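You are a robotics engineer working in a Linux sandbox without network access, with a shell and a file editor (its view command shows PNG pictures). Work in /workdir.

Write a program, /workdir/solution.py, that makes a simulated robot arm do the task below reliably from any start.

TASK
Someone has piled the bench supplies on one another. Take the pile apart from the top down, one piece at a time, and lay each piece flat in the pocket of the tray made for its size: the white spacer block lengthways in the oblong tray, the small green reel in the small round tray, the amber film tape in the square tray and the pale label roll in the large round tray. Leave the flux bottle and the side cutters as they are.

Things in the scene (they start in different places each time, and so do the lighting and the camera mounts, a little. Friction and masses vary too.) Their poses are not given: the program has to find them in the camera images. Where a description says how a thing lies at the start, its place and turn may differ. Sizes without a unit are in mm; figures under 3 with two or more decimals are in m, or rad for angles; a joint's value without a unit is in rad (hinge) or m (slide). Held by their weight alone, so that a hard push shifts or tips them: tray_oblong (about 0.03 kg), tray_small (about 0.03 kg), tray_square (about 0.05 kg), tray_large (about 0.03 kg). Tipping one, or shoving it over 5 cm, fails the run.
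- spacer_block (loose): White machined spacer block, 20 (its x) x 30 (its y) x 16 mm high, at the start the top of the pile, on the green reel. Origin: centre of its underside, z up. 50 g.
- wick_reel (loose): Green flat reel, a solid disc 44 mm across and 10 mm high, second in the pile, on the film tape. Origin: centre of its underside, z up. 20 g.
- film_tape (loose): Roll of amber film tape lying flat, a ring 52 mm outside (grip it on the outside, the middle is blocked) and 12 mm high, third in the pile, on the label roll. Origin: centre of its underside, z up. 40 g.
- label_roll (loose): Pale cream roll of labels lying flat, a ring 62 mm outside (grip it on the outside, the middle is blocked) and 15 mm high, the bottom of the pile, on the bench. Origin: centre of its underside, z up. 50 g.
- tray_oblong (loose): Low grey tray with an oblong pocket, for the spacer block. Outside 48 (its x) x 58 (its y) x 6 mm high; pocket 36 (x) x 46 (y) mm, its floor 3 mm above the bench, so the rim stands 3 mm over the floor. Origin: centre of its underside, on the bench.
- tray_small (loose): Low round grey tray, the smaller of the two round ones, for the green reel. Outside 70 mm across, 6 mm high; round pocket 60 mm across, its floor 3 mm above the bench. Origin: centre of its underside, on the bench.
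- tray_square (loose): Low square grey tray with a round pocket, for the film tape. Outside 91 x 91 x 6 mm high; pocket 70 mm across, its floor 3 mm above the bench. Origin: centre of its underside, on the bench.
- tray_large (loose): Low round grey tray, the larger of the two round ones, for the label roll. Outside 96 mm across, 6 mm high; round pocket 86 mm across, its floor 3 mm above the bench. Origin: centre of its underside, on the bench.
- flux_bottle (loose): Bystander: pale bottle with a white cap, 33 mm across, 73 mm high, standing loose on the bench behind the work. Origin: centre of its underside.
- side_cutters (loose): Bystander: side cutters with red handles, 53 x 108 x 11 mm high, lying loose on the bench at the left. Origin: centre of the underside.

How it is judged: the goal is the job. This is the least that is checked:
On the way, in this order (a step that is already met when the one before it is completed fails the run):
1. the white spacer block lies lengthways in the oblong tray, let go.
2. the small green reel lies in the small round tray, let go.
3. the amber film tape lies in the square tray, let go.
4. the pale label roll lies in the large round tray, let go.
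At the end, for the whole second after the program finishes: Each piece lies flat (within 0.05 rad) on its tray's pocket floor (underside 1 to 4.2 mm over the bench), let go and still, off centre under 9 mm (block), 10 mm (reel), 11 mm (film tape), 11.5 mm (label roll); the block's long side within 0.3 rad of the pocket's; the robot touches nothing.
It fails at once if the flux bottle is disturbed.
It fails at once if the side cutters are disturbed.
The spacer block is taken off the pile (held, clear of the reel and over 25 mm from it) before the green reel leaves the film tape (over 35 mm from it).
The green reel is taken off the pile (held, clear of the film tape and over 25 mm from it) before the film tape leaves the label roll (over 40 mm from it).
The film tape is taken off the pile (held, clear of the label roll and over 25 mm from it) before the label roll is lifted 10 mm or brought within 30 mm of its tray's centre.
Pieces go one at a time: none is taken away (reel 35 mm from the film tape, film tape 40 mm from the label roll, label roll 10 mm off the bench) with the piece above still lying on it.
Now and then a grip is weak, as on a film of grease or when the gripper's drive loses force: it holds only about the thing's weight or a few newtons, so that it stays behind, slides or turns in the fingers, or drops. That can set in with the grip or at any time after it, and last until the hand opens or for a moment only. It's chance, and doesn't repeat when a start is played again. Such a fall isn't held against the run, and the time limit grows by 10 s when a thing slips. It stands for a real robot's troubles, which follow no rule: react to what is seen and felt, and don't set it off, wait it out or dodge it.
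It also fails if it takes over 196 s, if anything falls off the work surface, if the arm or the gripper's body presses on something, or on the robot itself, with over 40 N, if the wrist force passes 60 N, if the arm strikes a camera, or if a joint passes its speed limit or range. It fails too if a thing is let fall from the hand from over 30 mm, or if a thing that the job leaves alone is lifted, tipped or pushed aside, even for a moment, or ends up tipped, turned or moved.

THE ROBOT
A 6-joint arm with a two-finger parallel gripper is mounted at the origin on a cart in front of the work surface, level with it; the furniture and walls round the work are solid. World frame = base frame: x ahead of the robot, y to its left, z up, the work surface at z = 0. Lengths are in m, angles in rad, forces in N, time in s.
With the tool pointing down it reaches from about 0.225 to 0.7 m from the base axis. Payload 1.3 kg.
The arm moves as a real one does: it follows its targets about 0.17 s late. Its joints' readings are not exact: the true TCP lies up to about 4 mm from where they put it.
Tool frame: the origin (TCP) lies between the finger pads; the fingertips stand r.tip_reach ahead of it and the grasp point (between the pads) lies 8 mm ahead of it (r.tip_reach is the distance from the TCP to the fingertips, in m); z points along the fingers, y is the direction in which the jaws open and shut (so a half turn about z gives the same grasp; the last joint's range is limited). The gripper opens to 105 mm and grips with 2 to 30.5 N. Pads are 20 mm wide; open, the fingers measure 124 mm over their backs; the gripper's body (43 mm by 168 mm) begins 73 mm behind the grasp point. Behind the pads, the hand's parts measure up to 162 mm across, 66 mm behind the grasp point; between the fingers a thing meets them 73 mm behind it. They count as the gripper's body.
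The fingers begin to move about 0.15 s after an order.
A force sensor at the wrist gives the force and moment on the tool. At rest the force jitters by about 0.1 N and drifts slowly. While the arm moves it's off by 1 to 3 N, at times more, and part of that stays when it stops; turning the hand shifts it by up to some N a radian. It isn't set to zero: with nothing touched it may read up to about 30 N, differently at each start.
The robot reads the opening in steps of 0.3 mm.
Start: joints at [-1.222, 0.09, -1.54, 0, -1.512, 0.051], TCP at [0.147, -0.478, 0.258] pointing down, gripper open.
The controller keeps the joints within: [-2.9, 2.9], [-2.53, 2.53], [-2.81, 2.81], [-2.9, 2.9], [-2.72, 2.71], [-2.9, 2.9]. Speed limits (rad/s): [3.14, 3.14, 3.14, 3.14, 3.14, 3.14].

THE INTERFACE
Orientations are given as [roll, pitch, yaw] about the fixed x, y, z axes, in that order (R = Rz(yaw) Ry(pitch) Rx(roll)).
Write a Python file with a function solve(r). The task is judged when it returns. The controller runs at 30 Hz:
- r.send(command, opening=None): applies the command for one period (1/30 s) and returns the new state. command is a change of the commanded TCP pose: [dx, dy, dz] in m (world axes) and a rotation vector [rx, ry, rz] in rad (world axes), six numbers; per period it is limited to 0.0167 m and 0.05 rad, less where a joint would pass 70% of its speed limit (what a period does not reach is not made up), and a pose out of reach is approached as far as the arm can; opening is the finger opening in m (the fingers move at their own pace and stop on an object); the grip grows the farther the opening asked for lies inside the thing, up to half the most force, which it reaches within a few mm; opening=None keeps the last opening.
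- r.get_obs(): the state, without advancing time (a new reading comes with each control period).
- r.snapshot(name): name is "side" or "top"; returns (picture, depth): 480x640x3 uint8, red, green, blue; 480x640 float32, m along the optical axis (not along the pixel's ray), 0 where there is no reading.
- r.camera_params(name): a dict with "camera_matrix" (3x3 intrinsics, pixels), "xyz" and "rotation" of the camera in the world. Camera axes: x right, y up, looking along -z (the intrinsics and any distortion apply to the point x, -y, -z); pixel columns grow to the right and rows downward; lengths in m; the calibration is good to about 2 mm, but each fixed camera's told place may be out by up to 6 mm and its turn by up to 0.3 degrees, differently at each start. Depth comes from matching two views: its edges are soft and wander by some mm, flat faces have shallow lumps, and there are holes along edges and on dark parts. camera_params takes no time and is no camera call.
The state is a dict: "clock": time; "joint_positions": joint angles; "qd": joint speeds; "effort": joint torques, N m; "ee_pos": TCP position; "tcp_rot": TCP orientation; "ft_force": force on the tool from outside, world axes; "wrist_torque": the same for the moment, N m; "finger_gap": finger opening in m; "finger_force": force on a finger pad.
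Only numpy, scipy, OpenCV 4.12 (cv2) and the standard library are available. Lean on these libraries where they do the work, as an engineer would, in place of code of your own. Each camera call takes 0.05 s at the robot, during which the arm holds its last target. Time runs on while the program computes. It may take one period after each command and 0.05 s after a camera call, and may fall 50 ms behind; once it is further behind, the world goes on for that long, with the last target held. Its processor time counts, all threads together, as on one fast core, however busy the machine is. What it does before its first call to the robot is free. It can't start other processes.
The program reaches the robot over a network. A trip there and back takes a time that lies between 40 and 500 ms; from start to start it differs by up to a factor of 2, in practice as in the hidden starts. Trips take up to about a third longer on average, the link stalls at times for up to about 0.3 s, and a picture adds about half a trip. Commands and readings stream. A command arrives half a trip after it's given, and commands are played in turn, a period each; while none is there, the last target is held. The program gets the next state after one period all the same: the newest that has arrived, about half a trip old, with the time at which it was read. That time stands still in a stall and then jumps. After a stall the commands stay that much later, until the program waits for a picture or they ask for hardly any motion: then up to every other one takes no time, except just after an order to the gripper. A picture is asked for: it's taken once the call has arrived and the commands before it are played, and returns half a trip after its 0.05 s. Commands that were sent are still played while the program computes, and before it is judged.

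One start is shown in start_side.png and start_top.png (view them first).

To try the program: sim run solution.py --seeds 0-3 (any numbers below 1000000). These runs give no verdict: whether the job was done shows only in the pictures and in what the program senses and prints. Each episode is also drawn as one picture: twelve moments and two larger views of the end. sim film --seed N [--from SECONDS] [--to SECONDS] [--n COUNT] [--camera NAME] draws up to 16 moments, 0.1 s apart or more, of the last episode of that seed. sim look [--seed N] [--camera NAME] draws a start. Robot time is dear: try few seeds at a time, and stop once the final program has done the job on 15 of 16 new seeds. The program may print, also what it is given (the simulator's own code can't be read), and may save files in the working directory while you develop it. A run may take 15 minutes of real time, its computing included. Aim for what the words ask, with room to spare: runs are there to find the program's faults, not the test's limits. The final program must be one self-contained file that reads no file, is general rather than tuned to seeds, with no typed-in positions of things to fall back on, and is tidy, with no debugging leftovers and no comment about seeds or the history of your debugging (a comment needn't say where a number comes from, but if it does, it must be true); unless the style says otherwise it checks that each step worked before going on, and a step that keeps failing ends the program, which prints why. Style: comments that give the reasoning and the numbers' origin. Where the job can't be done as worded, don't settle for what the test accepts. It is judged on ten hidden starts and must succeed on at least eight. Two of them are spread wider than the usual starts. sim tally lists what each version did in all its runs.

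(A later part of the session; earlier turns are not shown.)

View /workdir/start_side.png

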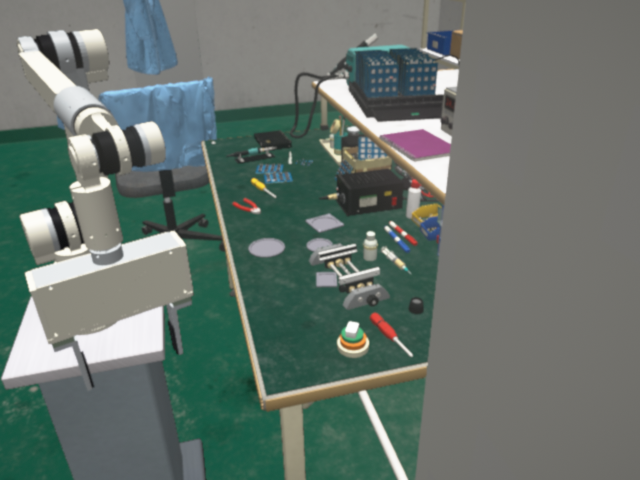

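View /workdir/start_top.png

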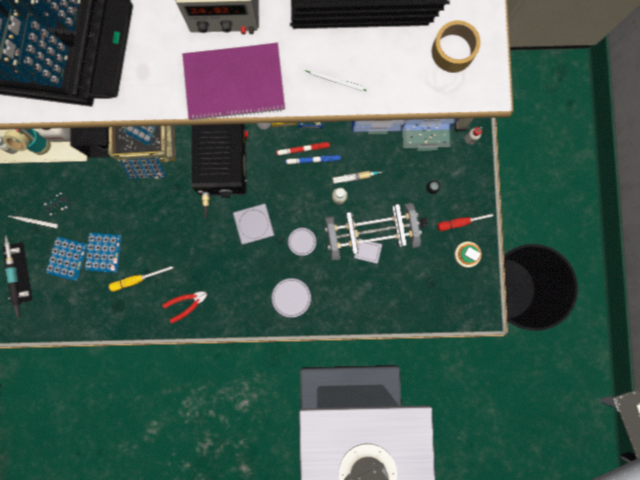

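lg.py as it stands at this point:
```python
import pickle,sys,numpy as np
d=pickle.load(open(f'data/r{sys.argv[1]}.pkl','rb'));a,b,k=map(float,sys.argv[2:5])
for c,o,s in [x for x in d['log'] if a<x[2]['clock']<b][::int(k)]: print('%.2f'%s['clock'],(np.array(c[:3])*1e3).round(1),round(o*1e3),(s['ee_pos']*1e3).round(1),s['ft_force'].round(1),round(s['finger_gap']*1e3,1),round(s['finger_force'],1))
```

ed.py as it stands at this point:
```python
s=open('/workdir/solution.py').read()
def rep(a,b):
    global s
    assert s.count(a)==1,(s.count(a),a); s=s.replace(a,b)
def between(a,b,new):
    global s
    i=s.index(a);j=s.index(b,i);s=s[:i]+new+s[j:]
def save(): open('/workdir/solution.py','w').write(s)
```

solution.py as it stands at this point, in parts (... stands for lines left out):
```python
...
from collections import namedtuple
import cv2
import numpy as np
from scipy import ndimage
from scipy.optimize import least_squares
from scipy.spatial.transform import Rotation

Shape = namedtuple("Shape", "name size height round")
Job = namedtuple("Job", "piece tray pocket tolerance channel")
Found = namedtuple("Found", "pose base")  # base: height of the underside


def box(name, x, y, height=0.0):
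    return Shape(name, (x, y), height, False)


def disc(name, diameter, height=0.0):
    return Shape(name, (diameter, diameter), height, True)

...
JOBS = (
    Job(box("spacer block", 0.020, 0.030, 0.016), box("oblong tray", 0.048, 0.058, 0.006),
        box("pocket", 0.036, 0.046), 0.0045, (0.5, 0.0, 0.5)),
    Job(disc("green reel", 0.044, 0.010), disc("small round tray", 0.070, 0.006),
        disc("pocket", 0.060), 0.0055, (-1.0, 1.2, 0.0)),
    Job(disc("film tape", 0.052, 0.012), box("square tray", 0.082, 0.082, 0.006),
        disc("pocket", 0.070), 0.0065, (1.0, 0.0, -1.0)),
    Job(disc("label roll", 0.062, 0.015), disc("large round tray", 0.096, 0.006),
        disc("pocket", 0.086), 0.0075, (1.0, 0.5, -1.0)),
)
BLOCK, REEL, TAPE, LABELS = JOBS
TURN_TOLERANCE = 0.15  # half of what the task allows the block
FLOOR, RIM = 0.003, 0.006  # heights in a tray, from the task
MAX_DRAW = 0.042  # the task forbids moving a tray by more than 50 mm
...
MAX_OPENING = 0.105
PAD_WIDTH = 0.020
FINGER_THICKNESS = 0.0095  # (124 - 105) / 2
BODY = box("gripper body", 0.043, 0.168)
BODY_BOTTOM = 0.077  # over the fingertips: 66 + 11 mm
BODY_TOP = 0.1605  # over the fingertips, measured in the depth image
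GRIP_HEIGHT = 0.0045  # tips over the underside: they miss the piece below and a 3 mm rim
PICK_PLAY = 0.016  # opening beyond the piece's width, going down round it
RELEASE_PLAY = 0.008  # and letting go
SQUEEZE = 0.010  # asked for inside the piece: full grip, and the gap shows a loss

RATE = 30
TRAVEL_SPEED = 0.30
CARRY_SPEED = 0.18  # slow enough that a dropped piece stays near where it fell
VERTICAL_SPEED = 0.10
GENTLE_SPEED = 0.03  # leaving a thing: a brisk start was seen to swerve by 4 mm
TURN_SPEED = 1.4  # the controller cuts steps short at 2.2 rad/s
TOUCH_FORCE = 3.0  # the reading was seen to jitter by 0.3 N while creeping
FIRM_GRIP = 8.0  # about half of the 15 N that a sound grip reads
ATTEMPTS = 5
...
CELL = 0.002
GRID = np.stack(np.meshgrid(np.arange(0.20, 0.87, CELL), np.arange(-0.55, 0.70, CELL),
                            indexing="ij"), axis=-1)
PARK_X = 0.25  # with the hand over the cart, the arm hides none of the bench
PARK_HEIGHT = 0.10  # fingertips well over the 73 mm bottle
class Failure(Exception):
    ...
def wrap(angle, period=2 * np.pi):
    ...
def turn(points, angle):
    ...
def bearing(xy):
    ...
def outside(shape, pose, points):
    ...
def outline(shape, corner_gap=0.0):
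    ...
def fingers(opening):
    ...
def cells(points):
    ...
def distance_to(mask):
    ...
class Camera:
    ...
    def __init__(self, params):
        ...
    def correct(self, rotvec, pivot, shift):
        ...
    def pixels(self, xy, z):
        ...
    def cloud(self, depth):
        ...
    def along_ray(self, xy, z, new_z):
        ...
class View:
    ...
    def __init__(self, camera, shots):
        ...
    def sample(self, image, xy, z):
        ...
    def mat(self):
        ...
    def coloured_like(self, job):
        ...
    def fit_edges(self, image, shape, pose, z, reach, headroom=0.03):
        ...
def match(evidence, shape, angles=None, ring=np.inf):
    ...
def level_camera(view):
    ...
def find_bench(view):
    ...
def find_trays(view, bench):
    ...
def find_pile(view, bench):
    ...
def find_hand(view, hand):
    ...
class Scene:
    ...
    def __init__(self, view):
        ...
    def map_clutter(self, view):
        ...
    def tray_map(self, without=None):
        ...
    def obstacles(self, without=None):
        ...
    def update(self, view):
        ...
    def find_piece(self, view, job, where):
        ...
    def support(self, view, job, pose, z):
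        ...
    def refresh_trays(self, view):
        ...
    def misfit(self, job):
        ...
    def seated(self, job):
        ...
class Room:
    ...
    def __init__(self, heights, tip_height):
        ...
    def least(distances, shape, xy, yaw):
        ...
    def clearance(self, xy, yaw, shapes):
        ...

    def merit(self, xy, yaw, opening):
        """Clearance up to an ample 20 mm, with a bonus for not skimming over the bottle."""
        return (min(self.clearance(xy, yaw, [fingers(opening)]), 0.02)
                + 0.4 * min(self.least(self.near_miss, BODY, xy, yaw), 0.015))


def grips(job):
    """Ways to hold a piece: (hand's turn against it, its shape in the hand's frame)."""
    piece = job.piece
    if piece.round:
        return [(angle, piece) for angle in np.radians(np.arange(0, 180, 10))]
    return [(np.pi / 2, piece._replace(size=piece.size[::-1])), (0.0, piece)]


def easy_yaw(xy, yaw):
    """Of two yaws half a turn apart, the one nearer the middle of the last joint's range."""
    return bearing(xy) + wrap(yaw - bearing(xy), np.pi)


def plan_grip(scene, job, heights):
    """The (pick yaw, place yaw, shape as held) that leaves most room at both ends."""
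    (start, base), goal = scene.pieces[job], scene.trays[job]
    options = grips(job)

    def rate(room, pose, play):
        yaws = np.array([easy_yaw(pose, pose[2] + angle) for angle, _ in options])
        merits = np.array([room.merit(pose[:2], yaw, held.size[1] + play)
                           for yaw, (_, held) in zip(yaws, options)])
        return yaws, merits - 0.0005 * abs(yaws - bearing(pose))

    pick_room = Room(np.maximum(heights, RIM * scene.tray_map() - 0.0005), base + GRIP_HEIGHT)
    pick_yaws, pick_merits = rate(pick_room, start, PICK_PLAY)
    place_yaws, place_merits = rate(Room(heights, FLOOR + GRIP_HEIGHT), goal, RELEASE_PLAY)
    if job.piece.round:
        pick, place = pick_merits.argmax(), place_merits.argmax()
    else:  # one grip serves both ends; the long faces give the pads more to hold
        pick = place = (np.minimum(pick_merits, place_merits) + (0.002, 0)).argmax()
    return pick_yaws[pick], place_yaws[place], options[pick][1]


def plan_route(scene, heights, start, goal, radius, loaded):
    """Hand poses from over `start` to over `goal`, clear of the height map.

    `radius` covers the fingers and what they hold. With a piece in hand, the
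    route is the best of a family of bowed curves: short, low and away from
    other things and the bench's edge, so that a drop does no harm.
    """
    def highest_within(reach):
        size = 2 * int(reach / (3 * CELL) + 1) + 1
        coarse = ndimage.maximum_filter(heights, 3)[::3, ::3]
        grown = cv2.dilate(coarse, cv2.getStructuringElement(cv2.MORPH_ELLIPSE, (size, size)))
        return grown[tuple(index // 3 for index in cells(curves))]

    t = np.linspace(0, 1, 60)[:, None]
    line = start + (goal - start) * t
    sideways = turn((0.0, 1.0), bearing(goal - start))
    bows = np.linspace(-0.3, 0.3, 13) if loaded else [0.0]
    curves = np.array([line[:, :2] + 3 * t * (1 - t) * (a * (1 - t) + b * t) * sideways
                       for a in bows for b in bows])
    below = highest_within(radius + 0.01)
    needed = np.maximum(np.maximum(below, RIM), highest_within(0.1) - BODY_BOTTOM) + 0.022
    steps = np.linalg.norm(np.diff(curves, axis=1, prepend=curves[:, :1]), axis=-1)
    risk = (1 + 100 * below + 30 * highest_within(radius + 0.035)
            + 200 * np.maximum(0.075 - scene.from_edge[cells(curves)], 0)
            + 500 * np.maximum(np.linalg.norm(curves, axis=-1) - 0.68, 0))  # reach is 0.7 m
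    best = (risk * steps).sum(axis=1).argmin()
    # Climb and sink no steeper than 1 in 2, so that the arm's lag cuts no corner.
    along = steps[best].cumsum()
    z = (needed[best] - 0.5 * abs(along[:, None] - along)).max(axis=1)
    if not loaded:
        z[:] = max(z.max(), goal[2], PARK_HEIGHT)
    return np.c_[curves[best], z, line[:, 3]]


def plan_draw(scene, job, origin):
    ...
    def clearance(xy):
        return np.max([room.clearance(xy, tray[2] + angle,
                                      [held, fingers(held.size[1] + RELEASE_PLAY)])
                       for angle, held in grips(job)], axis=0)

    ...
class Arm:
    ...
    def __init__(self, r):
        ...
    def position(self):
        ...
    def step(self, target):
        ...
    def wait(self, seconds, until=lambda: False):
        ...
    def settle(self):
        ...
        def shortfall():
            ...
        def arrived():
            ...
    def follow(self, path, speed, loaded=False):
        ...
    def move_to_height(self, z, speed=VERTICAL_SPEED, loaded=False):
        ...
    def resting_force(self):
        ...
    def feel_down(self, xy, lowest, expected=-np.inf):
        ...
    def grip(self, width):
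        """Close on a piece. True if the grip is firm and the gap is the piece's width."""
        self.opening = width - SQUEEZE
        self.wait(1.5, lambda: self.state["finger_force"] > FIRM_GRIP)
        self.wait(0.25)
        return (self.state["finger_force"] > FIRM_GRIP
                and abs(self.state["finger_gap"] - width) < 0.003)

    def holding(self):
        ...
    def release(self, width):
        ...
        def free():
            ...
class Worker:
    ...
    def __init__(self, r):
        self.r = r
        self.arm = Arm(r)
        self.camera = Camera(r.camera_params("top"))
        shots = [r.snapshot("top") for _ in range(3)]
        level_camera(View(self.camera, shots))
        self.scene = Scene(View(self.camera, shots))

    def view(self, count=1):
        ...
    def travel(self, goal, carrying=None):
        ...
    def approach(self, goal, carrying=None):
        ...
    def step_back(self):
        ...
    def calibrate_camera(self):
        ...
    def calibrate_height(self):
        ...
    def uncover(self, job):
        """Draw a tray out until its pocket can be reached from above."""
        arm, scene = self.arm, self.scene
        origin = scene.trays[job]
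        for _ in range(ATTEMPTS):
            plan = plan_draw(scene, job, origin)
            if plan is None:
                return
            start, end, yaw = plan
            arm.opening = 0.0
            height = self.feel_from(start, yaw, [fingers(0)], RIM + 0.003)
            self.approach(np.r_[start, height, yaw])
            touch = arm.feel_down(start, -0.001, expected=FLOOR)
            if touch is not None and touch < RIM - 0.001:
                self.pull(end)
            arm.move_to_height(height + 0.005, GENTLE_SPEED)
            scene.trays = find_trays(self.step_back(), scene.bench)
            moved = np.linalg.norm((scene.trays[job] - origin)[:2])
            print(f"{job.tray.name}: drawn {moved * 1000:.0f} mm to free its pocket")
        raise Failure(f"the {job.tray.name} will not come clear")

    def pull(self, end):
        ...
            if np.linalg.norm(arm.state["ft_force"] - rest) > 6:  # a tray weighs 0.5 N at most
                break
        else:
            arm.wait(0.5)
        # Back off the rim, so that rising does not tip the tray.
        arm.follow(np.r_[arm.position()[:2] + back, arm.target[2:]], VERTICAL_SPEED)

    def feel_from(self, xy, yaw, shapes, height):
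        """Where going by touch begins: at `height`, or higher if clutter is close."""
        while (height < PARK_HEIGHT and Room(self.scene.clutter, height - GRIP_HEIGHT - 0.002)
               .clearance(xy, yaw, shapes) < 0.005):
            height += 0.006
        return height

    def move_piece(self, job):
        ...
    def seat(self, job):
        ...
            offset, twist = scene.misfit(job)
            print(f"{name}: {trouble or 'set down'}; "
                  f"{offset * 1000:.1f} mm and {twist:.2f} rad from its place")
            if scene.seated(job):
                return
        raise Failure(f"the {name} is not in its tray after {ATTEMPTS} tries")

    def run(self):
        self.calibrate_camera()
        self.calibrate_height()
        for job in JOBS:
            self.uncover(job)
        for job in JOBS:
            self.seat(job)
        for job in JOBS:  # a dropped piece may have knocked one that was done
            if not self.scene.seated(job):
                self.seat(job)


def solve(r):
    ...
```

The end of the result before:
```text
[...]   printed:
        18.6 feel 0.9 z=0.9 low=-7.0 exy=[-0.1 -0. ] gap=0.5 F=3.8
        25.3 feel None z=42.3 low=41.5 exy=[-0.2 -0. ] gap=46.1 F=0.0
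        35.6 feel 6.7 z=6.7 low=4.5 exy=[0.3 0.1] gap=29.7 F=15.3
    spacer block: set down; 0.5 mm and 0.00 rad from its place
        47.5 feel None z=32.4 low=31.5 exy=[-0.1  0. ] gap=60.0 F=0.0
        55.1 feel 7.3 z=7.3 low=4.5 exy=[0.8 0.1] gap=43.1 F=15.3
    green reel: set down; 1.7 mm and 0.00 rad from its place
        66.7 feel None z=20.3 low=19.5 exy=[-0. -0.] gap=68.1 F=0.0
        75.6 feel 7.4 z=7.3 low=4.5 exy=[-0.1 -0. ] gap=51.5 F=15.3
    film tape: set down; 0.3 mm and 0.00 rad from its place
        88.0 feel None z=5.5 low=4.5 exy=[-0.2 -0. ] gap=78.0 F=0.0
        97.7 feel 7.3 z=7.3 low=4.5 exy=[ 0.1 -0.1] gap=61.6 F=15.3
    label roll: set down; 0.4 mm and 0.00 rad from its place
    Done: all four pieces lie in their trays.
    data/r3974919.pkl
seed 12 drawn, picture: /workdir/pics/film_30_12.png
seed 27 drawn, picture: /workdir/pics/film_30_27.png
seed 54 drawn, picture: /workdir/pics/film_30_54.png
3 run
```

```bash
cd /workdir; cat > inj.txt <<'E'
_send=_P.send
def _inj(s,c,o):
    if not hasattr(s,'done'):
        s.done=set();s.d=np.zeros(2);s.n=0;s.rng=np.random.default_rng(int(s.camera_params('top')['xyz'][0]*1e7));s.D=s.rng.choice([.01,.02,.03,.04,.1])
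    st=s.log[-1][2] if s.log else None
    if st and st['finger_force']>10 and o>.005 and s.n==0:
        key=max(round(o*1e3),20);s.d+=c[:2]
        if key not in s.done and np.linalg.norm(s.d)>s.D and len(s.done)<3:
            s.done.add(key);s.n=10;s.w=st['finger_gap']+.002;print('    DROP',st['clock'],s.D);s.D=s.rng.choice([.01,.02,.03,.04,.1])
    else: s.d=np.zeros(2)
    if s.n: s.n-=1;o=s.w
    return _send(s,c,o)
_P.send=_inj
E
cat solution.py wrap.txt inj.txt > drop.py; sim run drop.py --seeds 2-5 | grep -v 'cam'
```

```text
seed 2: ran (140.43 s, 2.61 s of it while the program computed)
  peaks (forces smoothed over 0.04 s; joint_speed as a share of its limit): {'wrist_N': 13.34, 'joint_speed': 0.43}
  printed:
        [ 423 -147]@37 [ 421 -146]@27 [ 420 -148]@15 [ 420 -145]@0 
        [ 417 -150]@37 [ 415 -150]@27 [ 415 -152]@15 [ 415 -149]@0 
        19.5 feel 0.9 z=0.9 low=-7.0 exy=[-0.1 -0. ] gap=0.5 F=4.3
        25.9 feel None z=42.4 low=41.5 exy=[-0.2  0. ] gap=35.9 F=0.0
        DROP 28.6167 0.1
        [ 449 -234]@3 [ 415 -150]@27 [ 415 -152]@15 [ 415 -149]@0 
    spacer block: it slipped from the fingers; 22.3 mm and 0.08 rad from its place
        41.8 feel None z=8.4 low=7.5 exy=[-0.1  0. ] gap=35.9 F=0.0
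        49.9 feel 7.1 z=7.0 low=4.5 exy=[ 0.6 -0.3] gap=19.8 F=15.2
        DROP 49.9 0.01
        [ 444 -257]@3 [ 415 -150]@27 [ 415 -152]@15 [ 415 -149]@0 
    spacer block: set down; 0.7 mm and 0.00 rad from its place
        61.6 feel None z=32.5 low=31.5 exy=[-0.1  0.1] gap=60.0 F=0.0
        DROP 63.8917 0.03
        [ 444 -257]@3 [420 -87]@0 [ 414 -151]@15 [ 415 -149]@0 
    green reel: it slipped from the fingers; 318.7 mm and 0.00 rad from its place
        74.6 feel None z=5.4 low=4.5 exy=[-0.1 -0. ] gap=60.0 F=0.0
        85.0 feel 7.3 z=7.3 low=4.5 exy=[0.4 0.4] gap=43.1 F=15.3
        [ 444 -257]@3 [428 233]@3 [ 414 -151]@15 [ 415 -149]@0 
    green reel: set down; 0.8 mm and 0.00 rad from its place
        96.8 feel None z=20.2 low=19.5 exy=[-0.2 -0.1] gap=68.1 F=0.0
        106.7 feel 7.3 z=7.3 low=4.5 exy=[-0.2  0.1] gap=51.5 F=15.3
        [ 444 -257]@3 [428 233]@3 [561 265]@3 [ 415 -149]@0 
    film tape: set down; 0.1 mm and 0.00 rad from its place
        119.7 feel None z=5.5 low=4.5 exy=[-0.1 -0. ] gap=78.0 F=0.0
        130.1 feel None z=5.4 low=4.5 exy=[0.2 0. ] gap=61.6 F=15.3
        [ 444 -257]@3 [428 233]@3 [561 265]@3 [467 117]@3 
    label roll: set down; 1.0 mm and 0.00 rad from its place
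    Done: all four pieces lie in their trays.
    data/r3983168.pkl
seed 3: ran (93.87 s, 2.4 s of it while the program computed)
  peaks (forces smoothed over 0.04 s; joint_speed as a share of its limit): {'wrist_N': 12.66, 'joint_speed': 0.46}
  printed:
        [408 104]@37 [409 103]@27 [409 103]@15 [409 102]@0 
        [408 107]@37 [410 106]@27 [410 106]@15 [410 105]@0 
        18.5 feel 0.9 z=0.9 low=-7.0 exy=[-0.1 -0. ] gap=0.5 F=4.0
        24.6 feel None z=42.3 low=41.5 exy=[-0.1 -0. ] gap=35.9 F=0.0
        DROP 26.7833 0.03
        [477 158]@0 [410 106]@27 [410 106]@15 [410 105]@0 
    spacer block: it slipped from the fingers; 84.5 mm and 0.91 rad from its place
        38.4 feel None z=5.5 low=4.5 exy=[-0.1 -0. ] gap=35.9 F=0.0
        [476 158]@0 [410 106]@27 [410 106]@15 [410 105]@0 
    spacer block: the grip was weak or the wrong width; 84.8 mm and 0.72 rad from its place
        53.2 feel None z=5.4 low=4.5 exy=[-0.2 -0. ] gap=35.9 F=0.0
        [477 158]@0 [410 106]@27 [410 106]@15 [410 105]@0 
    spacer block: the grip was weak or the wrong width; 83.6 mm and 0.71 rad from its place
        68.4 feel None z=5.2 low=4.5 exy=[-0.1 -0.1] gap=35.9 F=0.0
        [477 160]@0 [410 106]@27 [410 106]@15 [410 105]@0 
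    spacer block: the grip was weak or the wrong width; 83.0 mm and 0.70 rad from its place
        83.6 feel None z=5.3 low=4.5 exy=[-0.1 -0.1] gap=35.9 F=0.0
        [477 160]@0 [410 106]@27 [410 106]@15 [410 105]@0 
    spacer block: the grip was weak or the wrong width; 83.3 mm and 0.68 rad from its place
    Stopped: the spacer block is not in its tray after 5 tries.
    data/r4135671.pkl
seed 4: ran (82.08 s, 2.28 s of it while the program computed)
  peaks (forces smoothed over 0.04 s; joint_speed as a share of its limit): {'wrist_N': 13.71, 'joint_speed': 0.44}
  printed:
        [419 -82]@37 [418 -84]@27 [417 -86]@15 [418 -83]@0 
        [424 -89]@37 [423 -91]@27 [422 -92]@15 [423 -90]@0 
        19.5 feel 0.9 z=0.9 low=-7.0 exy=[-0.1 -0. ] gap=0.5 F=4.2
        27.0 feel None z=42.4 low=41.5 exy=[-0.1 -0.1] gap=35.9 F=0.0
        DROP 29.3083 0.01
        [ 524 -135]@0 [425 -91]@27 [424 -92]@15 [423 -90]@0 
    spacer block: it slipped from the fingers; 54.7 mm and 0.33 rad from its place
        41.5 feel 27.9 z=27.5 low=4.5 exy=[0.4 0.1] gap=35.9 F=2.3
        [ 524 -135]@0 [425 -91]@27 [424 -92]@15 [423 -90]@0 
    spacer block: the fingers met something on the way down; 54.8 mm and 0.33 rad from its place
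        53.0 feel 27.9 z=27.5 low=4.5 exy=[0.4 0.1] gap=35.9 F=2.4
        [ 524 -135]@0 [425 -91]@27 [424 -92]@15 [423 -90]@0 
    spacer block: the fingers met something on the way down; 54.7 mm and 0.34 rad from its place
        64.4 feel 27.8 z=27.4 low=4.5 exy=[0.3 0.1] gap=35.9 F=2.2
        [ 524 -135]@0 [425 -91]@27 [424 -92]@15 [423 -90]@0 
    spacer block: the fingers met something on the way down; 54.7 mm and 0.33 rad from its place
        76.2 feel 27.5 z=27.5 low=4.5 exy=[0.5 0.1] gap=35.9 F=2.7
        [ 524 -135]@0 [425 -91]@27 [424 -92]@15 [423 -90]@0 
    spacer block: the fingers met something on the way down; 54.7 mm and 0.33 rad from its place
    Stopped: the spacer block is not in its tray after 5 tries.
    data/r4139292.pkl
seed 5: ran (131.51 s, 2.72 s of it while the program computed)
  peaks (forces smoothed over 0.04 s; joint_speed as a share of its limit): {'wrist_N': 10.06, 'joint_speed': 0.45}
  printed:
        [515 221]@37 [515 219]@27 [515 220]@15 [514 217]@0 
        [516 219]@37 [515 216]@27 [516 218]@15 [515 215]@0 
        21.3 feel 0.9 z=0.9 low=-7.0 exy=[-0.1  0. ] gap=0.5 F=3.4
        27.9 feel None z=42.3 low=41.5 exy=[-0.1 -0. ] gap=46.1 F=0.0
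        DROP 30.475 0.1
        [620 234]@0 [515 216]@27 [516 218]@15 [514 215]@0 
    spacer block: it slipped from the fingers; 46.8 mm and 0.31 rad from its place
        42.4 feel None z=5.4 low=4.5 exy=[-0.1 -0.1] gap=46.1 F=0.0
        51.1 feel 7.3 z=7.2 low=4.5 exy=[-0.1 -0.2] gap=29.7 F=15.3
        DROP 51.0833 0.03
        [665 250]@3 [515 216]@27 [516 218]@15 [514 215]@0 
    spacer block: set down; 1.0 mm and 0.01 rad from its place
        63.1 feel None z=32.1 low=31.5 exy=[-0.1 -0.1] gap=60.0 F=0.0
        DROP 65.1917 0.01
        [665 250]@3 [506 199]@27 [515 217]@15 [514 214]@0 
    green reel: it slipped from the fingers; 169.6 mm and 0.00 rad from its place
        75.1 feel None z=32.3 low=31.5 exy=[-0.1 -0. ] gap=60.0 F=0.0
        82.5 feel 7.2 z=7.2 low=4.5 exy=[0.7 0. ] gap=43.1 F=15.3
        [665 250]@3 [432  48]@3 [515 217]@15 [514 215]@0 
    green reel: set down; 1.4 mm and 0.00 rad from its place
        93.4 feel None z=20.4 low=19.5 exy=[-0.2 -0.1] gap=68.1 F=0.0
        100.5 feel None z=5.5 low=4.5 exy=[0.3 0.2] gap=51.5 F=15.3
        [665 250]@3 [432  48]@3 [393 193]@3 [515 215]@0 
    film tape: set down; 1.8 mm and 0.00 rad from its place
        114.8 feel None z=5.4 low=4.5 exy=[-0.1 -0.1] gap=78.0 F=0.0
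        124.4 feel 7.4 z=7.3 low=4.5 exy=[ 0.6 -0.3] gap=61.6 F=15.3
        [665 250]@3 [432  48]@3 [393 193]@3 [ 441 -204]@3 
    label roll: set down; 2.0 mm and 0.00 rad from its place
    Done: all four pieces lie in their trays.
    data/r3873175.pkl
seed 2 drawn, picture: /workdir/pics/film_34_2.png
seed 3 drawn, picture: /workdir/pics/film_34_3.png
seed 4 drawn, picture: /workdir/pics/film_34_4.png
seed 5 drawn, picture: /workdir/pics/film_34_5.png
4 run
```

```bash
cd /workdir; python3 lg.py 4135671 38.4 41 5; echo; python3 lg.py 3983168 127.5 131.5 5; echo; python3 lg.py 3873175 98.5 101.5 5; cat > v7.py <<'E'
import solution as S,pickle,numpy as np,cv2
R=[]
for n,xy,k in ((4135671,(.477,.155),6),(4139292,(.52,-.13),6),(3873175,(.51,.21),10)):
    d=pickle.load(open(f'data/r{n}.pkl','rb'));sh=[x for _,x in d['shots']];c=S.Camera(d['top_p']);S.level_camera(S.View(c,sh[:3]));v=S.View(c,sh[k:k+2])
    u,w=c.pixels(np.array(xy),.01).astype(int);R.append(cv2.resize(v.colour[w-35:w+35,u-35:u+35,::-1].astype('u1'),None,fx=7,fy=7,interpolation=0))
cv2.imwrite('a.png',np.hstack(R))
E
python3 v7.py
```

View /workdir/a.png

```text
38.45 [0. 0. 0.] 10 [476.4 157.8  24.9] [ 1.6 -0.3  0.3] 35.9 0.0
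38.62 [0. 0. 0.] 10 [476.4 157.8  24.3] [ 1.6 -0.6  0.4] 35.9 0.0
38.78 [0. 0. 0.] 10 [476.4 157.8  24.3] [ 1.9 -0.3  0.2] 34.3 0.0
38.96 [0. 0. 0.] 10 [476.5 157.9  24.3] [ 1.5 -0.2  1. ] 15.8 15.2
39.12 [0. 0. 0.] 10 [476.5 157.9  24.3] [ 1.6 -0.4  1.2] 15.8 15.2
39.28 [0. 0. 0.] 28 [476.5 157.9  24.3] [ 1.4 -0.3  1. ] 15.8 15.2
39.45 [0. 0. 0.] 28 [476.5 157.8  24.3] [ 1.6 -0.5  1.2] 15.8 15.2
39.62 [0. 0. 0.] 28 [476.5 157.8  24.2] [ 1.8 -0.5  0.1] 18.5 0.0
39.78 [0. 0. 0.] 28 [476.4 157.8  24.2] [ 2.1 -0.6  0.2] 27.6 0.0
39.95 [0. 0. 0.] 28 [476.4 157.8  24.2] [ 1.7 -0.5  0.3] 27.9 0.0
40.12 [0. 0. 0.] 10 [476.4 157.8  24.2] [ 1.6 -0.7  0.4] 27.9 0.0
40.27 [0. 0. 0.] 10 [476.4 157.8  24.2] [ 1.8 -0.3  0.5] 27.9 0.0
40.45 [0. 0. 0.] 10 [476.4 157.8  24.2] [ 1.8 -0.4  0.4] 15.8 15.2
40.62 [0. 0. 0.] 10 [476.4 157.8  24.2] [ 1.7 -0.5  0.3] 15.8 15.2
40.78 [0. 0. 0.] 28 [476.4 157.8  24.2] [ 1.8 -0.4  0.3] 15.8 15.2
40.95 [0. 0. 0.] 28 [476.4 157.8  24.1] [ 1.8 -0.6  0.5] 15.8 15.2

127.53 [ 0.   0.  -0.2] 52 [466.2 117.1  38.3] [-0.4 -1.3 -8.2] 61.6 15.2
127.70 [ 0.   0.  -0.3] 52 [466.1 117.1  36.7] [-0.4 -1.3 -8.2] 61.6 15.3
127.86 [ 0.   0.  -0.1] 52 [466.2 117.1  35.9] [-0.4 -1.2 -8.4] 61.6 15.3
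128.03 [ 0.   0.  -0.2] 52 [466.2 117.1  34.8] [-0.3 -1.1 -8.5] 61.6 15.2
128.12 [0. 0. 0.] 52 [466.1 117.1  33.9] [-0.2 -1.5 -8.5] 61.6 15.2
128.34 [ 0.   0.  -0.3] 52 [466.2 117.1  32.7] [-0.1 -1.6 -8.5] 61.6 15.2
128.51 [ 0.   0.  -0.2] 52 [466.1 117.1  32. ] [-0.1 -1.3 -8.2] 61.6 15.2
128.69 [ 0.   0.  -0.1] 52 [466.1 117.1  31.1] [-0.4 -1.4 -8.4] 61.6 15.2
128.84 [ 0.   0.  -0.1] 52 [466.2 117.1  30.3] [-0.5 -1.1 -8.2] 61.6 15.2
129.03 [ 0.   0.  -0.1] 52 [466.1 117.1  29.1] [-0.4 -1.3 -8.4] 61.6 15.2
129.20 [ 0.   0.  -0.1] 52 [466.2 117.1  28.7] [-0.2 -1.4 -8.4] 61.6 15.2
129.36 [ 0.   0.  -0.2] 52 [466.2 117.1  28. ] [-0.6 -1.7 -8.5] 61.6 15.2
129.53 [ 0.   0.  -0.1] 52 [466.2 117.   27.2] [-0.5 -1.4 -7.2] 61.6 15.3
129.69 [ 0.   0.  -0.1] 52 [466.5 117.   27. ] [-0.8 -1.4 -6.2] 61.6 15.3
129.86 [ 0.   0.  -0.1] 52 [466.7 117.   26.3] [-0.7 -1.3 -6.4] 61.6 15.3
130.03 [0. 0. 0.] 52 [466.7 117.   25.7] [ 0.  -0.8 -6.2] 61.6 15.3
130.18 [0.  0.  0.1] 52 [466.6 117.   25.2] [-0.3 -0.6 -6.5] 61.6 15.3
130.36 [0.  0.  0.5] 52 [466.3 116.9  24.5] [-0.1 -0.8 -6.3] 61.6 15.3
130.49 [0. 0. 0.] 52 [466.2 116.9  24.3] [-0.2 -0.7 -6.3] 61.6 15.3
130.70 [0. 0. 0.] 70 [466.2 116.8  24.3] [ 0.4 -0.9 -6.6] 61.6 15.3
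130.85 [0. 0. 0.] 70 [465.1 116.5  24.2] [-0.2 -1.  -7.5] 61.6 15.3
131.02 [0. 0. 0.] 70 [464.6 116.3  24.2] [-0.5 -1.  -8.7] 68.1 14.8
131.18 [0. 0. 0.] 70 [465.  116.5  25.4] [-0.5 -1.2 -8.8] 68.1 14.7
131.36 [0. 0. 0.] 70 [465.3 116.5  26.2] [-0.2 -1.1 -8.6] 68.1 14.7

98.51 [ 0.   0.  -0.1] 42 [391.5 193.8  35.8] [ 0.5 -7.8 -2.1] 51.5 15.2
98.68 [ 0.   0.  -0.3] 42 [391.4 193.8  34.3] [ 0.5 -7.7 -1.7] 51.5 15.2
98.83 [ 0.   0.  -0.2] 42 [391.4 193.8  33.2] [ 0.8 -7.8 -2. ] 51.5 15.2
99.01 [ 0.   0.  -0.1] 42 [391.5 193.8  32.5] [ 0.2 -7.6 -1.5] 51.5 15.2
99.17 [ 0.  0. -0.] 42 [391.5 193.8  31.3] [ 0.9 -7.8 -1.5] 51.5 15.2
99.34 [ 0.  0. -0.] 42 [391.4 193.8  30.2] [ 0.5 -7.5 -1.7] 51.5 15.2
99.52 [ 0.   0.  -0.2] 42 [391.5 193.8  29.3] [ 0.7 -7.7 -1.8] 51.5 15.2
99.67 [ 0.   0.  -0.2] 42 [391.5 193.8  28.6] [ 1.  -7.7 -2. ] 51.5 15.2
99.85 [ 0.   0.  -0.2] 42 [391.4 193.8  27.7] [ 0.7 -7.7 -2. ] 51.5 15.2
100.02 [ 0.   0.  -0.2] 42 [391.5 193.8  27. ] [ 0.3 -7.9  0. ] 51.5 15.3
100.17 [ 0.   0.  -0.1] 42 [391.8 194.   26.6] [ 0.6 -8.5  0.2] 51.5 15.3
100.34 [ 0.  0. -0.] 42 [391.9 194.1  25.9] [ 1.  -8.1  0.1] 51.5 15.3
100.52 [0. 0. 0.] 42 [391.8 194.   25.2] [ 0.9 -7.6  0.5] 51.5 15.3
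100.68 [0.  0.  0.5] 42 [391.6 193.9  24.5] [ 0.9 -7.5 -0. ] 51.5 15.3
100.83 [0.  0.  0.1] 42 [391.6 193.9  24.4] [ 1.  -7.6 -0.1] 51.5 15.3
101.01 [0. 0. 0.] 60 [391.2 193.7  24.3] [ 1.1 -7.8 -0.7] 51.5 15.3
101.18 [0. 0. 0.] 60 [390.2 193.1  24.3] [ 0.7 -7.6 -1.3] 51.5 15.3
101.29 [0. 0. 0.] 60 [390.  193.   24.6] [ 0.7 -7.8 -2.5] 54.9 14.0
```

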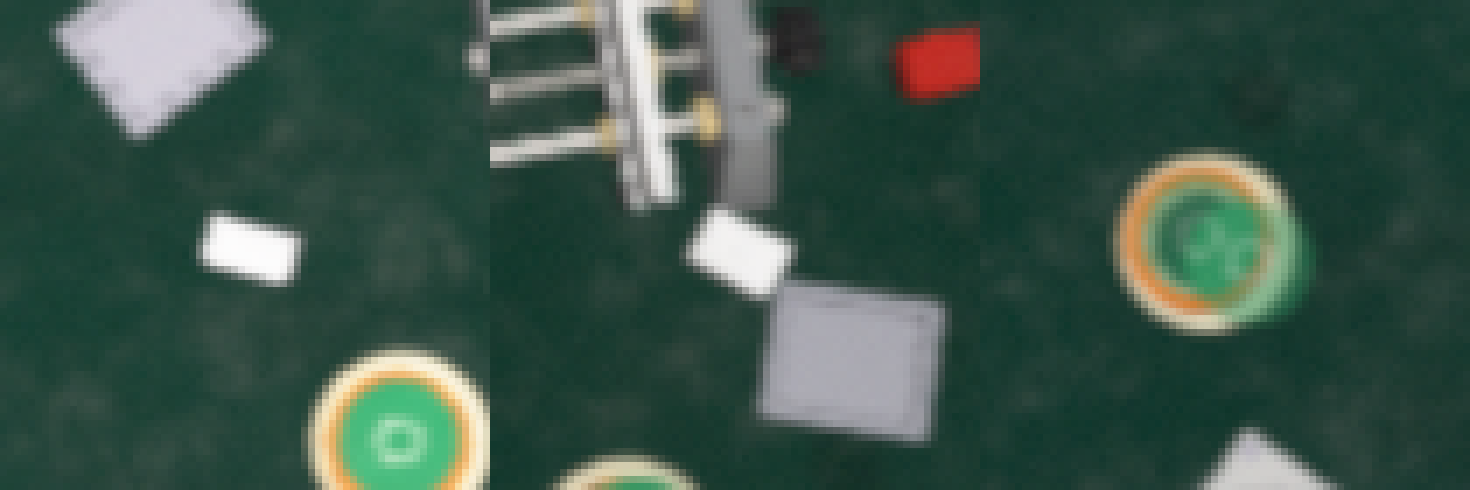

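```bash
cd /workdir; python3 - <<'E'
from ed import *
rep('''Found = namedtuple("Found", "pose base")  # base: height of the underside
''','''Found = namedtuple("Found", "pose base")  # base: height of the underside
# The hand's turn against a piece, its shift along the pads, and the piece's shape as held.
Grip = namedtuple("Grip", "angle shift held")
''')
between("def grips(job):","def easy_yaw",'''def grips(job):
    """The ways to hold a piece, best first."""
    piece = job.piece
    if piece.round:
        return [Grip(angle, 0.0, piece) for angle in np.radians(np.arange(0, 180, 10))]
    # The shifted grips reach a block that has come to lie against something.
    crosswise = piece._replace(size=piece.size[::-1])
    return [Grip(np.pi / 2, 0.0, crosswise), Grip(0.0, 0.0, piece),
            Grip(np.pi / 2, 0.011, crosswise), Grip(np.pi / 2, -0.011, crosswise)]


''')
between("def plan_grip(","def plan_route",'''def plan_grip(scene, job, blocked):
    """The grip that leaves the hand most room at both ends of the move.

    `blocked` lists pick poses at which the fingers have met something. Returns
    the hand's (x, y, yaw) for the pick and the place, and the shape as held.
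    """
    (start, base), options = scene.pieces[job], grips(job)
    heights = scene.obstacles(without=job)

    def rate(room, pose, play):
        hands, merits = [], []
        for grip in options:
            yaw = easy_yaw(pose, pose[2] + grip.angle)
            xy = pose[:2] + turn((grip.shift, 0.0), yaw)
            hands.append(np.r_[xy, yaw])
            merits.append(room.merit(xy, yaw, grip.held.size[1] + play)
                          - 0.0005 * abs(yaw - bearing(pose)))
        return np.array(hands), np.array(merits)

    pick_room = Room(np.maximum(heights, RIM * scene.tray_map()), base + GRIP_HEIGHT)
    picks, clear_of_trays = rate(pick_room, start, PICK_PLAY)
    # A finger on a tray's rim still reaches the piece, so trays count for less.
    pick_merits = (0.2 * clear_of_trays
                   + 0.8 * rate(Room(heights, base + GRIP_HEIGHT), start, PICK_PLAY)[1])
    places, place_merits = rate(Room(heights, FLOOR + GRIP_HEIGHT), scene.trays[job], RELEASE_PLAY)
    for pose in blocked:
        pick_merits -= 0.03 * ((np.linalg.norm(picks[:, :2] - pose[:2], axis=1) < 0.005)
                               & (abs(wrap(picks[:, 2] - pose[2], np.pi)) < 0.4))
    if job.piece.round:
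        pick, place = pick_merits.argmax(), place_merits.argmax()
    else:  # one grip must serve both ends; with 10 mm at each, take the best-ranked
        merits = np.minimum(np.minimum(pick_merits, place_merits), 0.016)
        pick = place = (merits - 0.001 * np.arange(len(options))).argmax()
    return picks[pick], places[place], options[pick].held


''')
rep("for angle, held in grips(job)], axis=0)","for angle, shift, held in grips(job) if shift == 0], axis=0)")
between("    def feel_from","    def run(self)",'''    def hover(self, pose, shapes, height):
        """Hand pose over (x, y, yaw) from which to go by touch: at `height`, or
        higher if clutter is close to the shapes at the fingertips."""
        while (height < PARK_HEIGHT and Room(self.scene.clutter, height - GRIP_HEIGHT - 0.002)
               .clearance(pose[:2], pose[2], shapes) < 0.007):
            height += 0.006
        return np.r_[pose[:2], height, pose[2]]

    def pick(self, job, pose, width, strayed):
        """Close the fingers on a piece. Returns what went wrong, or None."""
        arm, base = self.arm, self.scene.pieces[job].base
        top = base + job.piece.height
        arm.opening = width + PICK_PLAY
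        # A piece that has fallen may lie aslant or on edge, so start feeling earlier.
        hover = self.hover(pose, [fingers(arm.opening)], top + (0.018 if strayed else 0.004))
        self.approach(hover)
        touch = arm.feel_down(pose[:2], base + GRIP_HEIGHT)
        if touch is not None and touch > top - 0.003:
            self.blocked.append(pose)
            return "the fingers met something on the way down"
        for _ in range(2):  # a weak grip may be sound after opening
            firm = arm.grip(width)
            gap = arm.state["finger_gap"]
            if firm and abs(gap - width) < 0.003:
                return None
            arm.release(max(width, gap))
            if firm and job is BLOCK and abs(gap - job.piece.height) < 0.001:
                self.topple(base)
                return "it lay on its side"
        arm.move_to_height(hover[2], GENTLE_SPEED)
        return "the grip was weak or of the wrong width"

    def topple(self, base):
        """Lay the block flat from its side, between the fingers, by pushing at its top.

        Given the room, push towards the pile: it most likely tumbled the other way.
        """
        arm = self.arm
        tall, thick = BLOCK.piece.size[0], BLOCK.piece.height
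        opening = 0.040  # room for it to fall short of the far finger
        z = base + tall - 0.003
        # Its balance is past once the top has gone about its own thickness.
        push = turn((0.0, (opening - thick) / 2 + thick), arm.target[3])
        room = Room(self.scene.obstacles(without=BLOCK), z)
        ends = [end for end in (arm.target[:2] + push, arm.target[:2] - push)
                if room.clearance(np.linspace(arm.target[:2], end, 6), arm.target[3],
                                  [fingers(opening)]).min() > 0.003]
        if not ends:
            raise Failure("the spacer block is on its side, with no room to lay it flat")
        end = min(ends, key=lambda end: np.linalg.norm(end - self.scene.pile))
        arm.move_to_height(z, GENTLE_SPEED)
        arm.opening = opening
        arm.settle()
        arm.follow(np.r_[end, z, arm.target[3]], GENTLE_SPEED)
        arm.settle()

    def place(self, job, pose, held):
        """Carry the gripped piece over and set it down. Returns what went wrong, or None."""
        arm, width = self.arm, held.size[1]
        seat = FLOOR + GRIP_HEIGHT
        # A piece that has slid hangs lower, at most by the length that was gripped.
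        hover = self.hover(pose, [held, fingers(width)], seat + held.height - 0.003)
        if not (arm.move_to_height(arm.target[2] + 0.006, GENTLE_SPEED, loaded=True)
                and self.approach(hover, carrying=job)):
            return "it slipped from the fingers"
        arm.feel_down(pose[:2], seat - 0.0025, expected=seat)
        if arm.target[2] < RIM + 0.001:  # the tips must be over the rim before they open
            arm.move_to_height(seat)
            arm.settle()
        arm.release(width)
        arm.move_to_height(max(hover[2], arm.target[2]) + 0.003, GENTLE_SPEED)
        return None

    def seat(self, job, strayed=False):
        """Move a piece until the camera shows it in its pocket."""
        scene, name = self.scene, job.piece.name
        for attempt in range(ATTEMPTS):
            source, goal, held = plan_grip(scene, job, self.blocked)
            trouble = (self.pick(job, source, held.size[1], strayed or attempt > 0)
                       or self.place(job, goal, held))
            view = self.step_back()
            scene.refresh_trays(view)
            if job in scene.update(view):
                self.arm.wait(1.0)  # it may still be rolling
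                if job in scene.update(self.view(3)):
                    raise Failure(f"lost sight of the {name}")
            offset, twist = scene.misfit(job)
            print(f"{name}: {trouble or 'set down'}; "
                  f"{offset * 1000:.1f} mm and {twist:.2f} rad from its place")
            if scene.seated(job):
                return
        raise Failure(f"the {name} is not in its tray after {ATTEMPTS} tries")

''')
rep("""                self.seat(job)


def""","""                self.seat(job, strayed=True)


def""")
rep('''            height = self.feel_from(start, yaw, [fingers(0)], RIM + 0.003)
            self.approach(np.r_[start, height, yaw])
''','''            hover = self.hover(np.r_[start, yaw], [fingers(0)], RIM + 0.003)
            self.approach(hover)
''')
rep("arm.move_to_height(height + 0.005, GENTLE_SPEED)","arm.move_to_height(hover[2] + 0.005, GENTLE_SPEED)")
rep('True if the grip is firm and the gap is the piece\'s width.','True if the grip is firm.')
rep('''        return (self.state["finger_force"] > FIRM_GRIP
                and abs(self.state["finger_gap"] - width) < 0.003)''','''        return self.state["finger_force"] > FIRM_GRIP''')
rep("        self.arm = Arm(r)\n","        self.arm = Arm(r)\n        self.blocked = []\n")
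rep("CARRY_SPEED = 0.18  # slow enough that a dropped piece stays near where it fell","CARRY_SPEED = 0.16  # slower, so that a piece that slips is not thrown far")
save()
E
sed -i 's/a,b,w=S.plan_grip(sc,j,sc.obstacles(j));.*/a,b,w=S.plan_grip(sc,j,[]);P.append((S.fingers(w.size[1]+.008),b))/' off.py
sed -i 's/key=max(round(o\*1e3),20)/key=max(round(o*1e3),20) if o<st["finger_gap"] else 20/' inj.txt
cat solution.py wrap.txt inj.txt > drop.py; sim run drop.py --seeds 3,4,6 | grep -v 'cam'
```

```text
seed 3: ran (146.78 s, 3.03 s of it while the program computed)
  peaks (forces smoothed over 0.04 s; joint_speed as a share of its limit): {'wrist_N': 12.75, 'joint_speed': 0.46}
  printed:
        [408 104]@37 [409 103]@27 [409 103]@15 [409 102]@0 
        [408 107]@37 [410 106]@27 [409 106]@15 [410 105]@0 
        18.1 feel 0.9 z=0.9 low=-7.0 exy=[-0.1 -0. ] gap=0.5 F=4.1
        24.2 feel None z=42.5 low=41.5 exy=[-0.1 -0.1] gap=35.9 F=0.0
        DROP 26.4833 0.03
        [510 199]@3 [410 106]@27 [410 106]@15 [410 105]@0 
    spacer block: it slipped from the fingers; 48.2 mm and 0.77 rad from its place
        39.9 feel None z=8.1 low=7.5 exy=[-0.1 -0.2] gap=35.9 F=0.0
        48.3 feel None z=5.9 low=5.0 exy=[-0.1 -0.1] gap=19.8 F=10.4
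        [556 187]@3 [410 106]@27 [410 106]@15 [410 105]@0 
    spacer block: set down; 1.1 mm and 0.00 rad from its place
        60.8 feel None z=32.4 low=31.5 exy=[-0.1 -0. ] gap=60.0 F=0.0
        DROP 64.4333 0.02
        [556 187]@3 [409  32]@0 [409 106]@15 [410 105]@0 
    green reel: it slipped from the fingers; 247.4 mm and 0.00 rad from its place
        76.5 feel None z=5.4 low=4.5 exy=[-0.1  0.1] gap=60.0 F=0.0
        85.2 feel 7.3 z=7.3 low=5.0 exy=[ 0.6 -0.4] gap=43.1 F=15.3
        [556 187]@3 [ 390 -214]@3 [409 106]@15 [410 105]@0 
    green reel: set down; 1.3 mm and 0.00 rad from its place
        96.5 feel None z=20.2 low=19.5 exy=[-0.2  0. ] gap=68.1 F=0.0
        DROP 99.2 0.1
        [556 187]@3 [ 390 -214]@3 [443   8]@3 [410 106]@0 
    film tape: it slipped from the fingers; 63.9 mm and 0.00 rad from its place
        112.0 feel None z=8.4 low=7.5 exy=[-0.1 -0. ] gap=68.1 F=0.0
        118.8 feel 9.8 z=9.6 low=5.0 exy=[ 0.4 -0.1] gap=51.7 F=15.3
        [556 187]@3 [ 390 -214]@3 [463 -53]@3 [410 106]@0 
    film tape: set down; 0.7 mm and 0.00 rad from its place
        130.4 feel None z=5.5 low=4.5 exy=[-0.2  0. ] gap=78.0 F=0.0
        139.2 feel 7.3 z=7.3 low=5.0 exy=[-0.1  0. ] gap=61.6 F=15.3
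        [556 187]@3 [ 390 -214]@3 [463 -53]@3 [470 313]@3 
    label roll: set down; 0.5 mm and 0.00 rad from its place
    Done: all four pieces lie in their trays.
    data/r4135671.pkl
seed 4: ran (155.37 s, 2.8 s of it while the program computed)
  peaks (forces smoothed over 0.04 s; joint_speed as a share of its limit): {'wrist_N': 14.56, 'joint_speed': 0.45}
  printed:
        [419 -82]@37 [418 -84]@27 [417 -86]@15 [418 -83]@0 
        [424 -89]@37 [423 -91]@27 [423 -92]@15 [423 -90]@0 
        19.4 feel 0.9 z=0.9 low=-7.0 exy=[-0.1 -0.1] gap=0.5 F=4.4
        26.9 feel None z=42.4 low=41.5 exy=[-0.2 -0. ] gap=35.9 F=0.0
        DROP 29.1583 0.01
        [ 524 -117]@0 [425 -91]@27 [424 -92]@15 [423 -90]@0 
    spacer block: it slipped from the fingers; 68.2 mm and 0.92 rad from its place
        44.3 feel None z=5.4 low=4.5 exy=[-0.1  0.1] gap=35.9 F=0.0
        54.1 feel 7.5 z=7.4 low=5.0 exy=[ 0.6 -0.2] gap=19.8 F=15.2
        [ 486 -174]@3 [425 -91]@27 [424 -93]@15 [423 -90]@0 
    spacer block: set down; 0.5 mm and 0.04 rad from its place
        66.2 feel None z=32.4 low=31.5 exy=[-0.1  0. ] gap=60.0 F=0.0
        DROP 68.9417 0.1
        [ 486 -174]@3 [441  16]@3 [422 -91]@15 [423 -90]@0 
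    green reel: it slipped from the fingers; 186.1 mm and 0.00 rad from its place
        82.0 feel None z=8.4 low=7.5 exy=[-0.2 -0.1] gap=60.0 F=0.0
        89.6 feel 10.0 z=9.8 low=5.0 exy=[0.5 0.3] gap=43.4 F=15.2
        [ 486 -174]@3 [460 201]@3 [422 -91]@15 [423 -90]@0 
    green reel: set down; 0.8 mm and 0.00 rad from its place
        101.7 feel None z=20.4 low=19.5 exy=[-0.1  0. ] gap=68.1 F=0.0
        DROP 103.875 0.02
        [ 486 -174]@3 [460 201]@3 [412 -44]@8 [423 -91]@0 
    film tape: it slipped from the fingers; 344.5 mm and 0.00 rad from its place
        117.0 feel None z=13.0 low=12.0 exy=[-0.1 -0. ] gap=68.1 F=0.0
        125.6 feel 13.2 z=12.0 low=5.0 exy=[-1.2 -0.5] gap=51.7 F=15.2
        [ 486 -174]@3 [460 201]@3 [563 267]@3 [423 -90]@0 
    film tape: set down; 1.9 mm and 0.00 rad from its place
        138.5 feel None z=5.4 low=4.5 exy=[-0.1 -0. ] gap=78.0 F=0.0
        147.6 feel 7.3 z=7.3 low=5.0 exy=[0.6 0.2] gap=61.6 F=15.3
        [ 486 -174]@3 [460 201]@3 [563 267]@3 [450  77]@3 
    label roll: set down; 1.0 mm and 0.00 rad from its place
    Done: all four pieces lie in their trays.
    data/r4139292.pkl
seed 6: ran (112.41 s, 1.93 s of it while the program computed)
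  peaks (forces smoothed over 0.04 s; joint_speed as a share of its limit): {'wrist_N': 13.21, 'joint_speed': 0.46}
  printed:
        [428 -65]@37 [427 -66]@27 [427 -67]@15 [426 -64]@0 
        [427 -66]@37 [427 -66]@27 [427 -67]@15 [426 -65]@0 
        20.0 feel 0.9 z=0.9 low=-7.0 exy=[-0.1 -0. ] gap=0.5 F=4.1
        27.3 feel None z=42.3 low=41.5 exy=[-0.1 -0.1] gap=35.9 F=0.0
        DROP 29.5167 0.01
        [444  36]@7 [427 -66]@27 [427 -67]@15 [426 -65]@0 
    spacer block: it slipped from the fingers; 216.3 mm and 0.88 rad from its place
        44.5 feel None z=12.1 low=11.3 exy=[-0.2 -0.1] gap=35.9 F=0.0
        [444  38]@7 [427 -66]@27 [427 -67]@15 [426 -65]@0 
    spacer block: it lay on its side; 214.5 mm and 0.74 rad from its place
        63.1 feel None z=12.1 low=11.3 exy=[-0.2 -0. ] gap=35.9 F=0.0
        [445  38]@7 [427 -66]@27 [427 -67]@15 [426 -65]@0 
    spacer block: it lay on its side; 214.8 mm and 0.75 rad from its place
        81.9 feel None z=12.0 low=11.3 exy=[-0.1 -0. ] gap=35.9 F=0.0
        [443  39]@7 [427 -66]@27 [427 -67]@15 [426 -65]@0 
    spacer block: it lay on its side; 214.3 mm and 0.77 rad from its place
        100.9 feel None z=11.2 low=11.3 exy=[-0.2 -0. ] gap=35.9 F=0.0
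        [442  38]@7 [427 -66]@27 [427 -67]@15 [426 -65]@0 
    spacer block: it lay on its side; 215.1 mm and 0.75 rad from its place
    Stopped: the spacer block is not in its tray after 5 tries.
    data/r3952068.pkl
seed 3 drawn, picture: /workdir/pics/film_37_3.png
seed 4 drawn, picture: /workdir/pics/film_37_4.png
seed 6 drawn, picture: /workdir/pics/film_37_6.png
3 run
```

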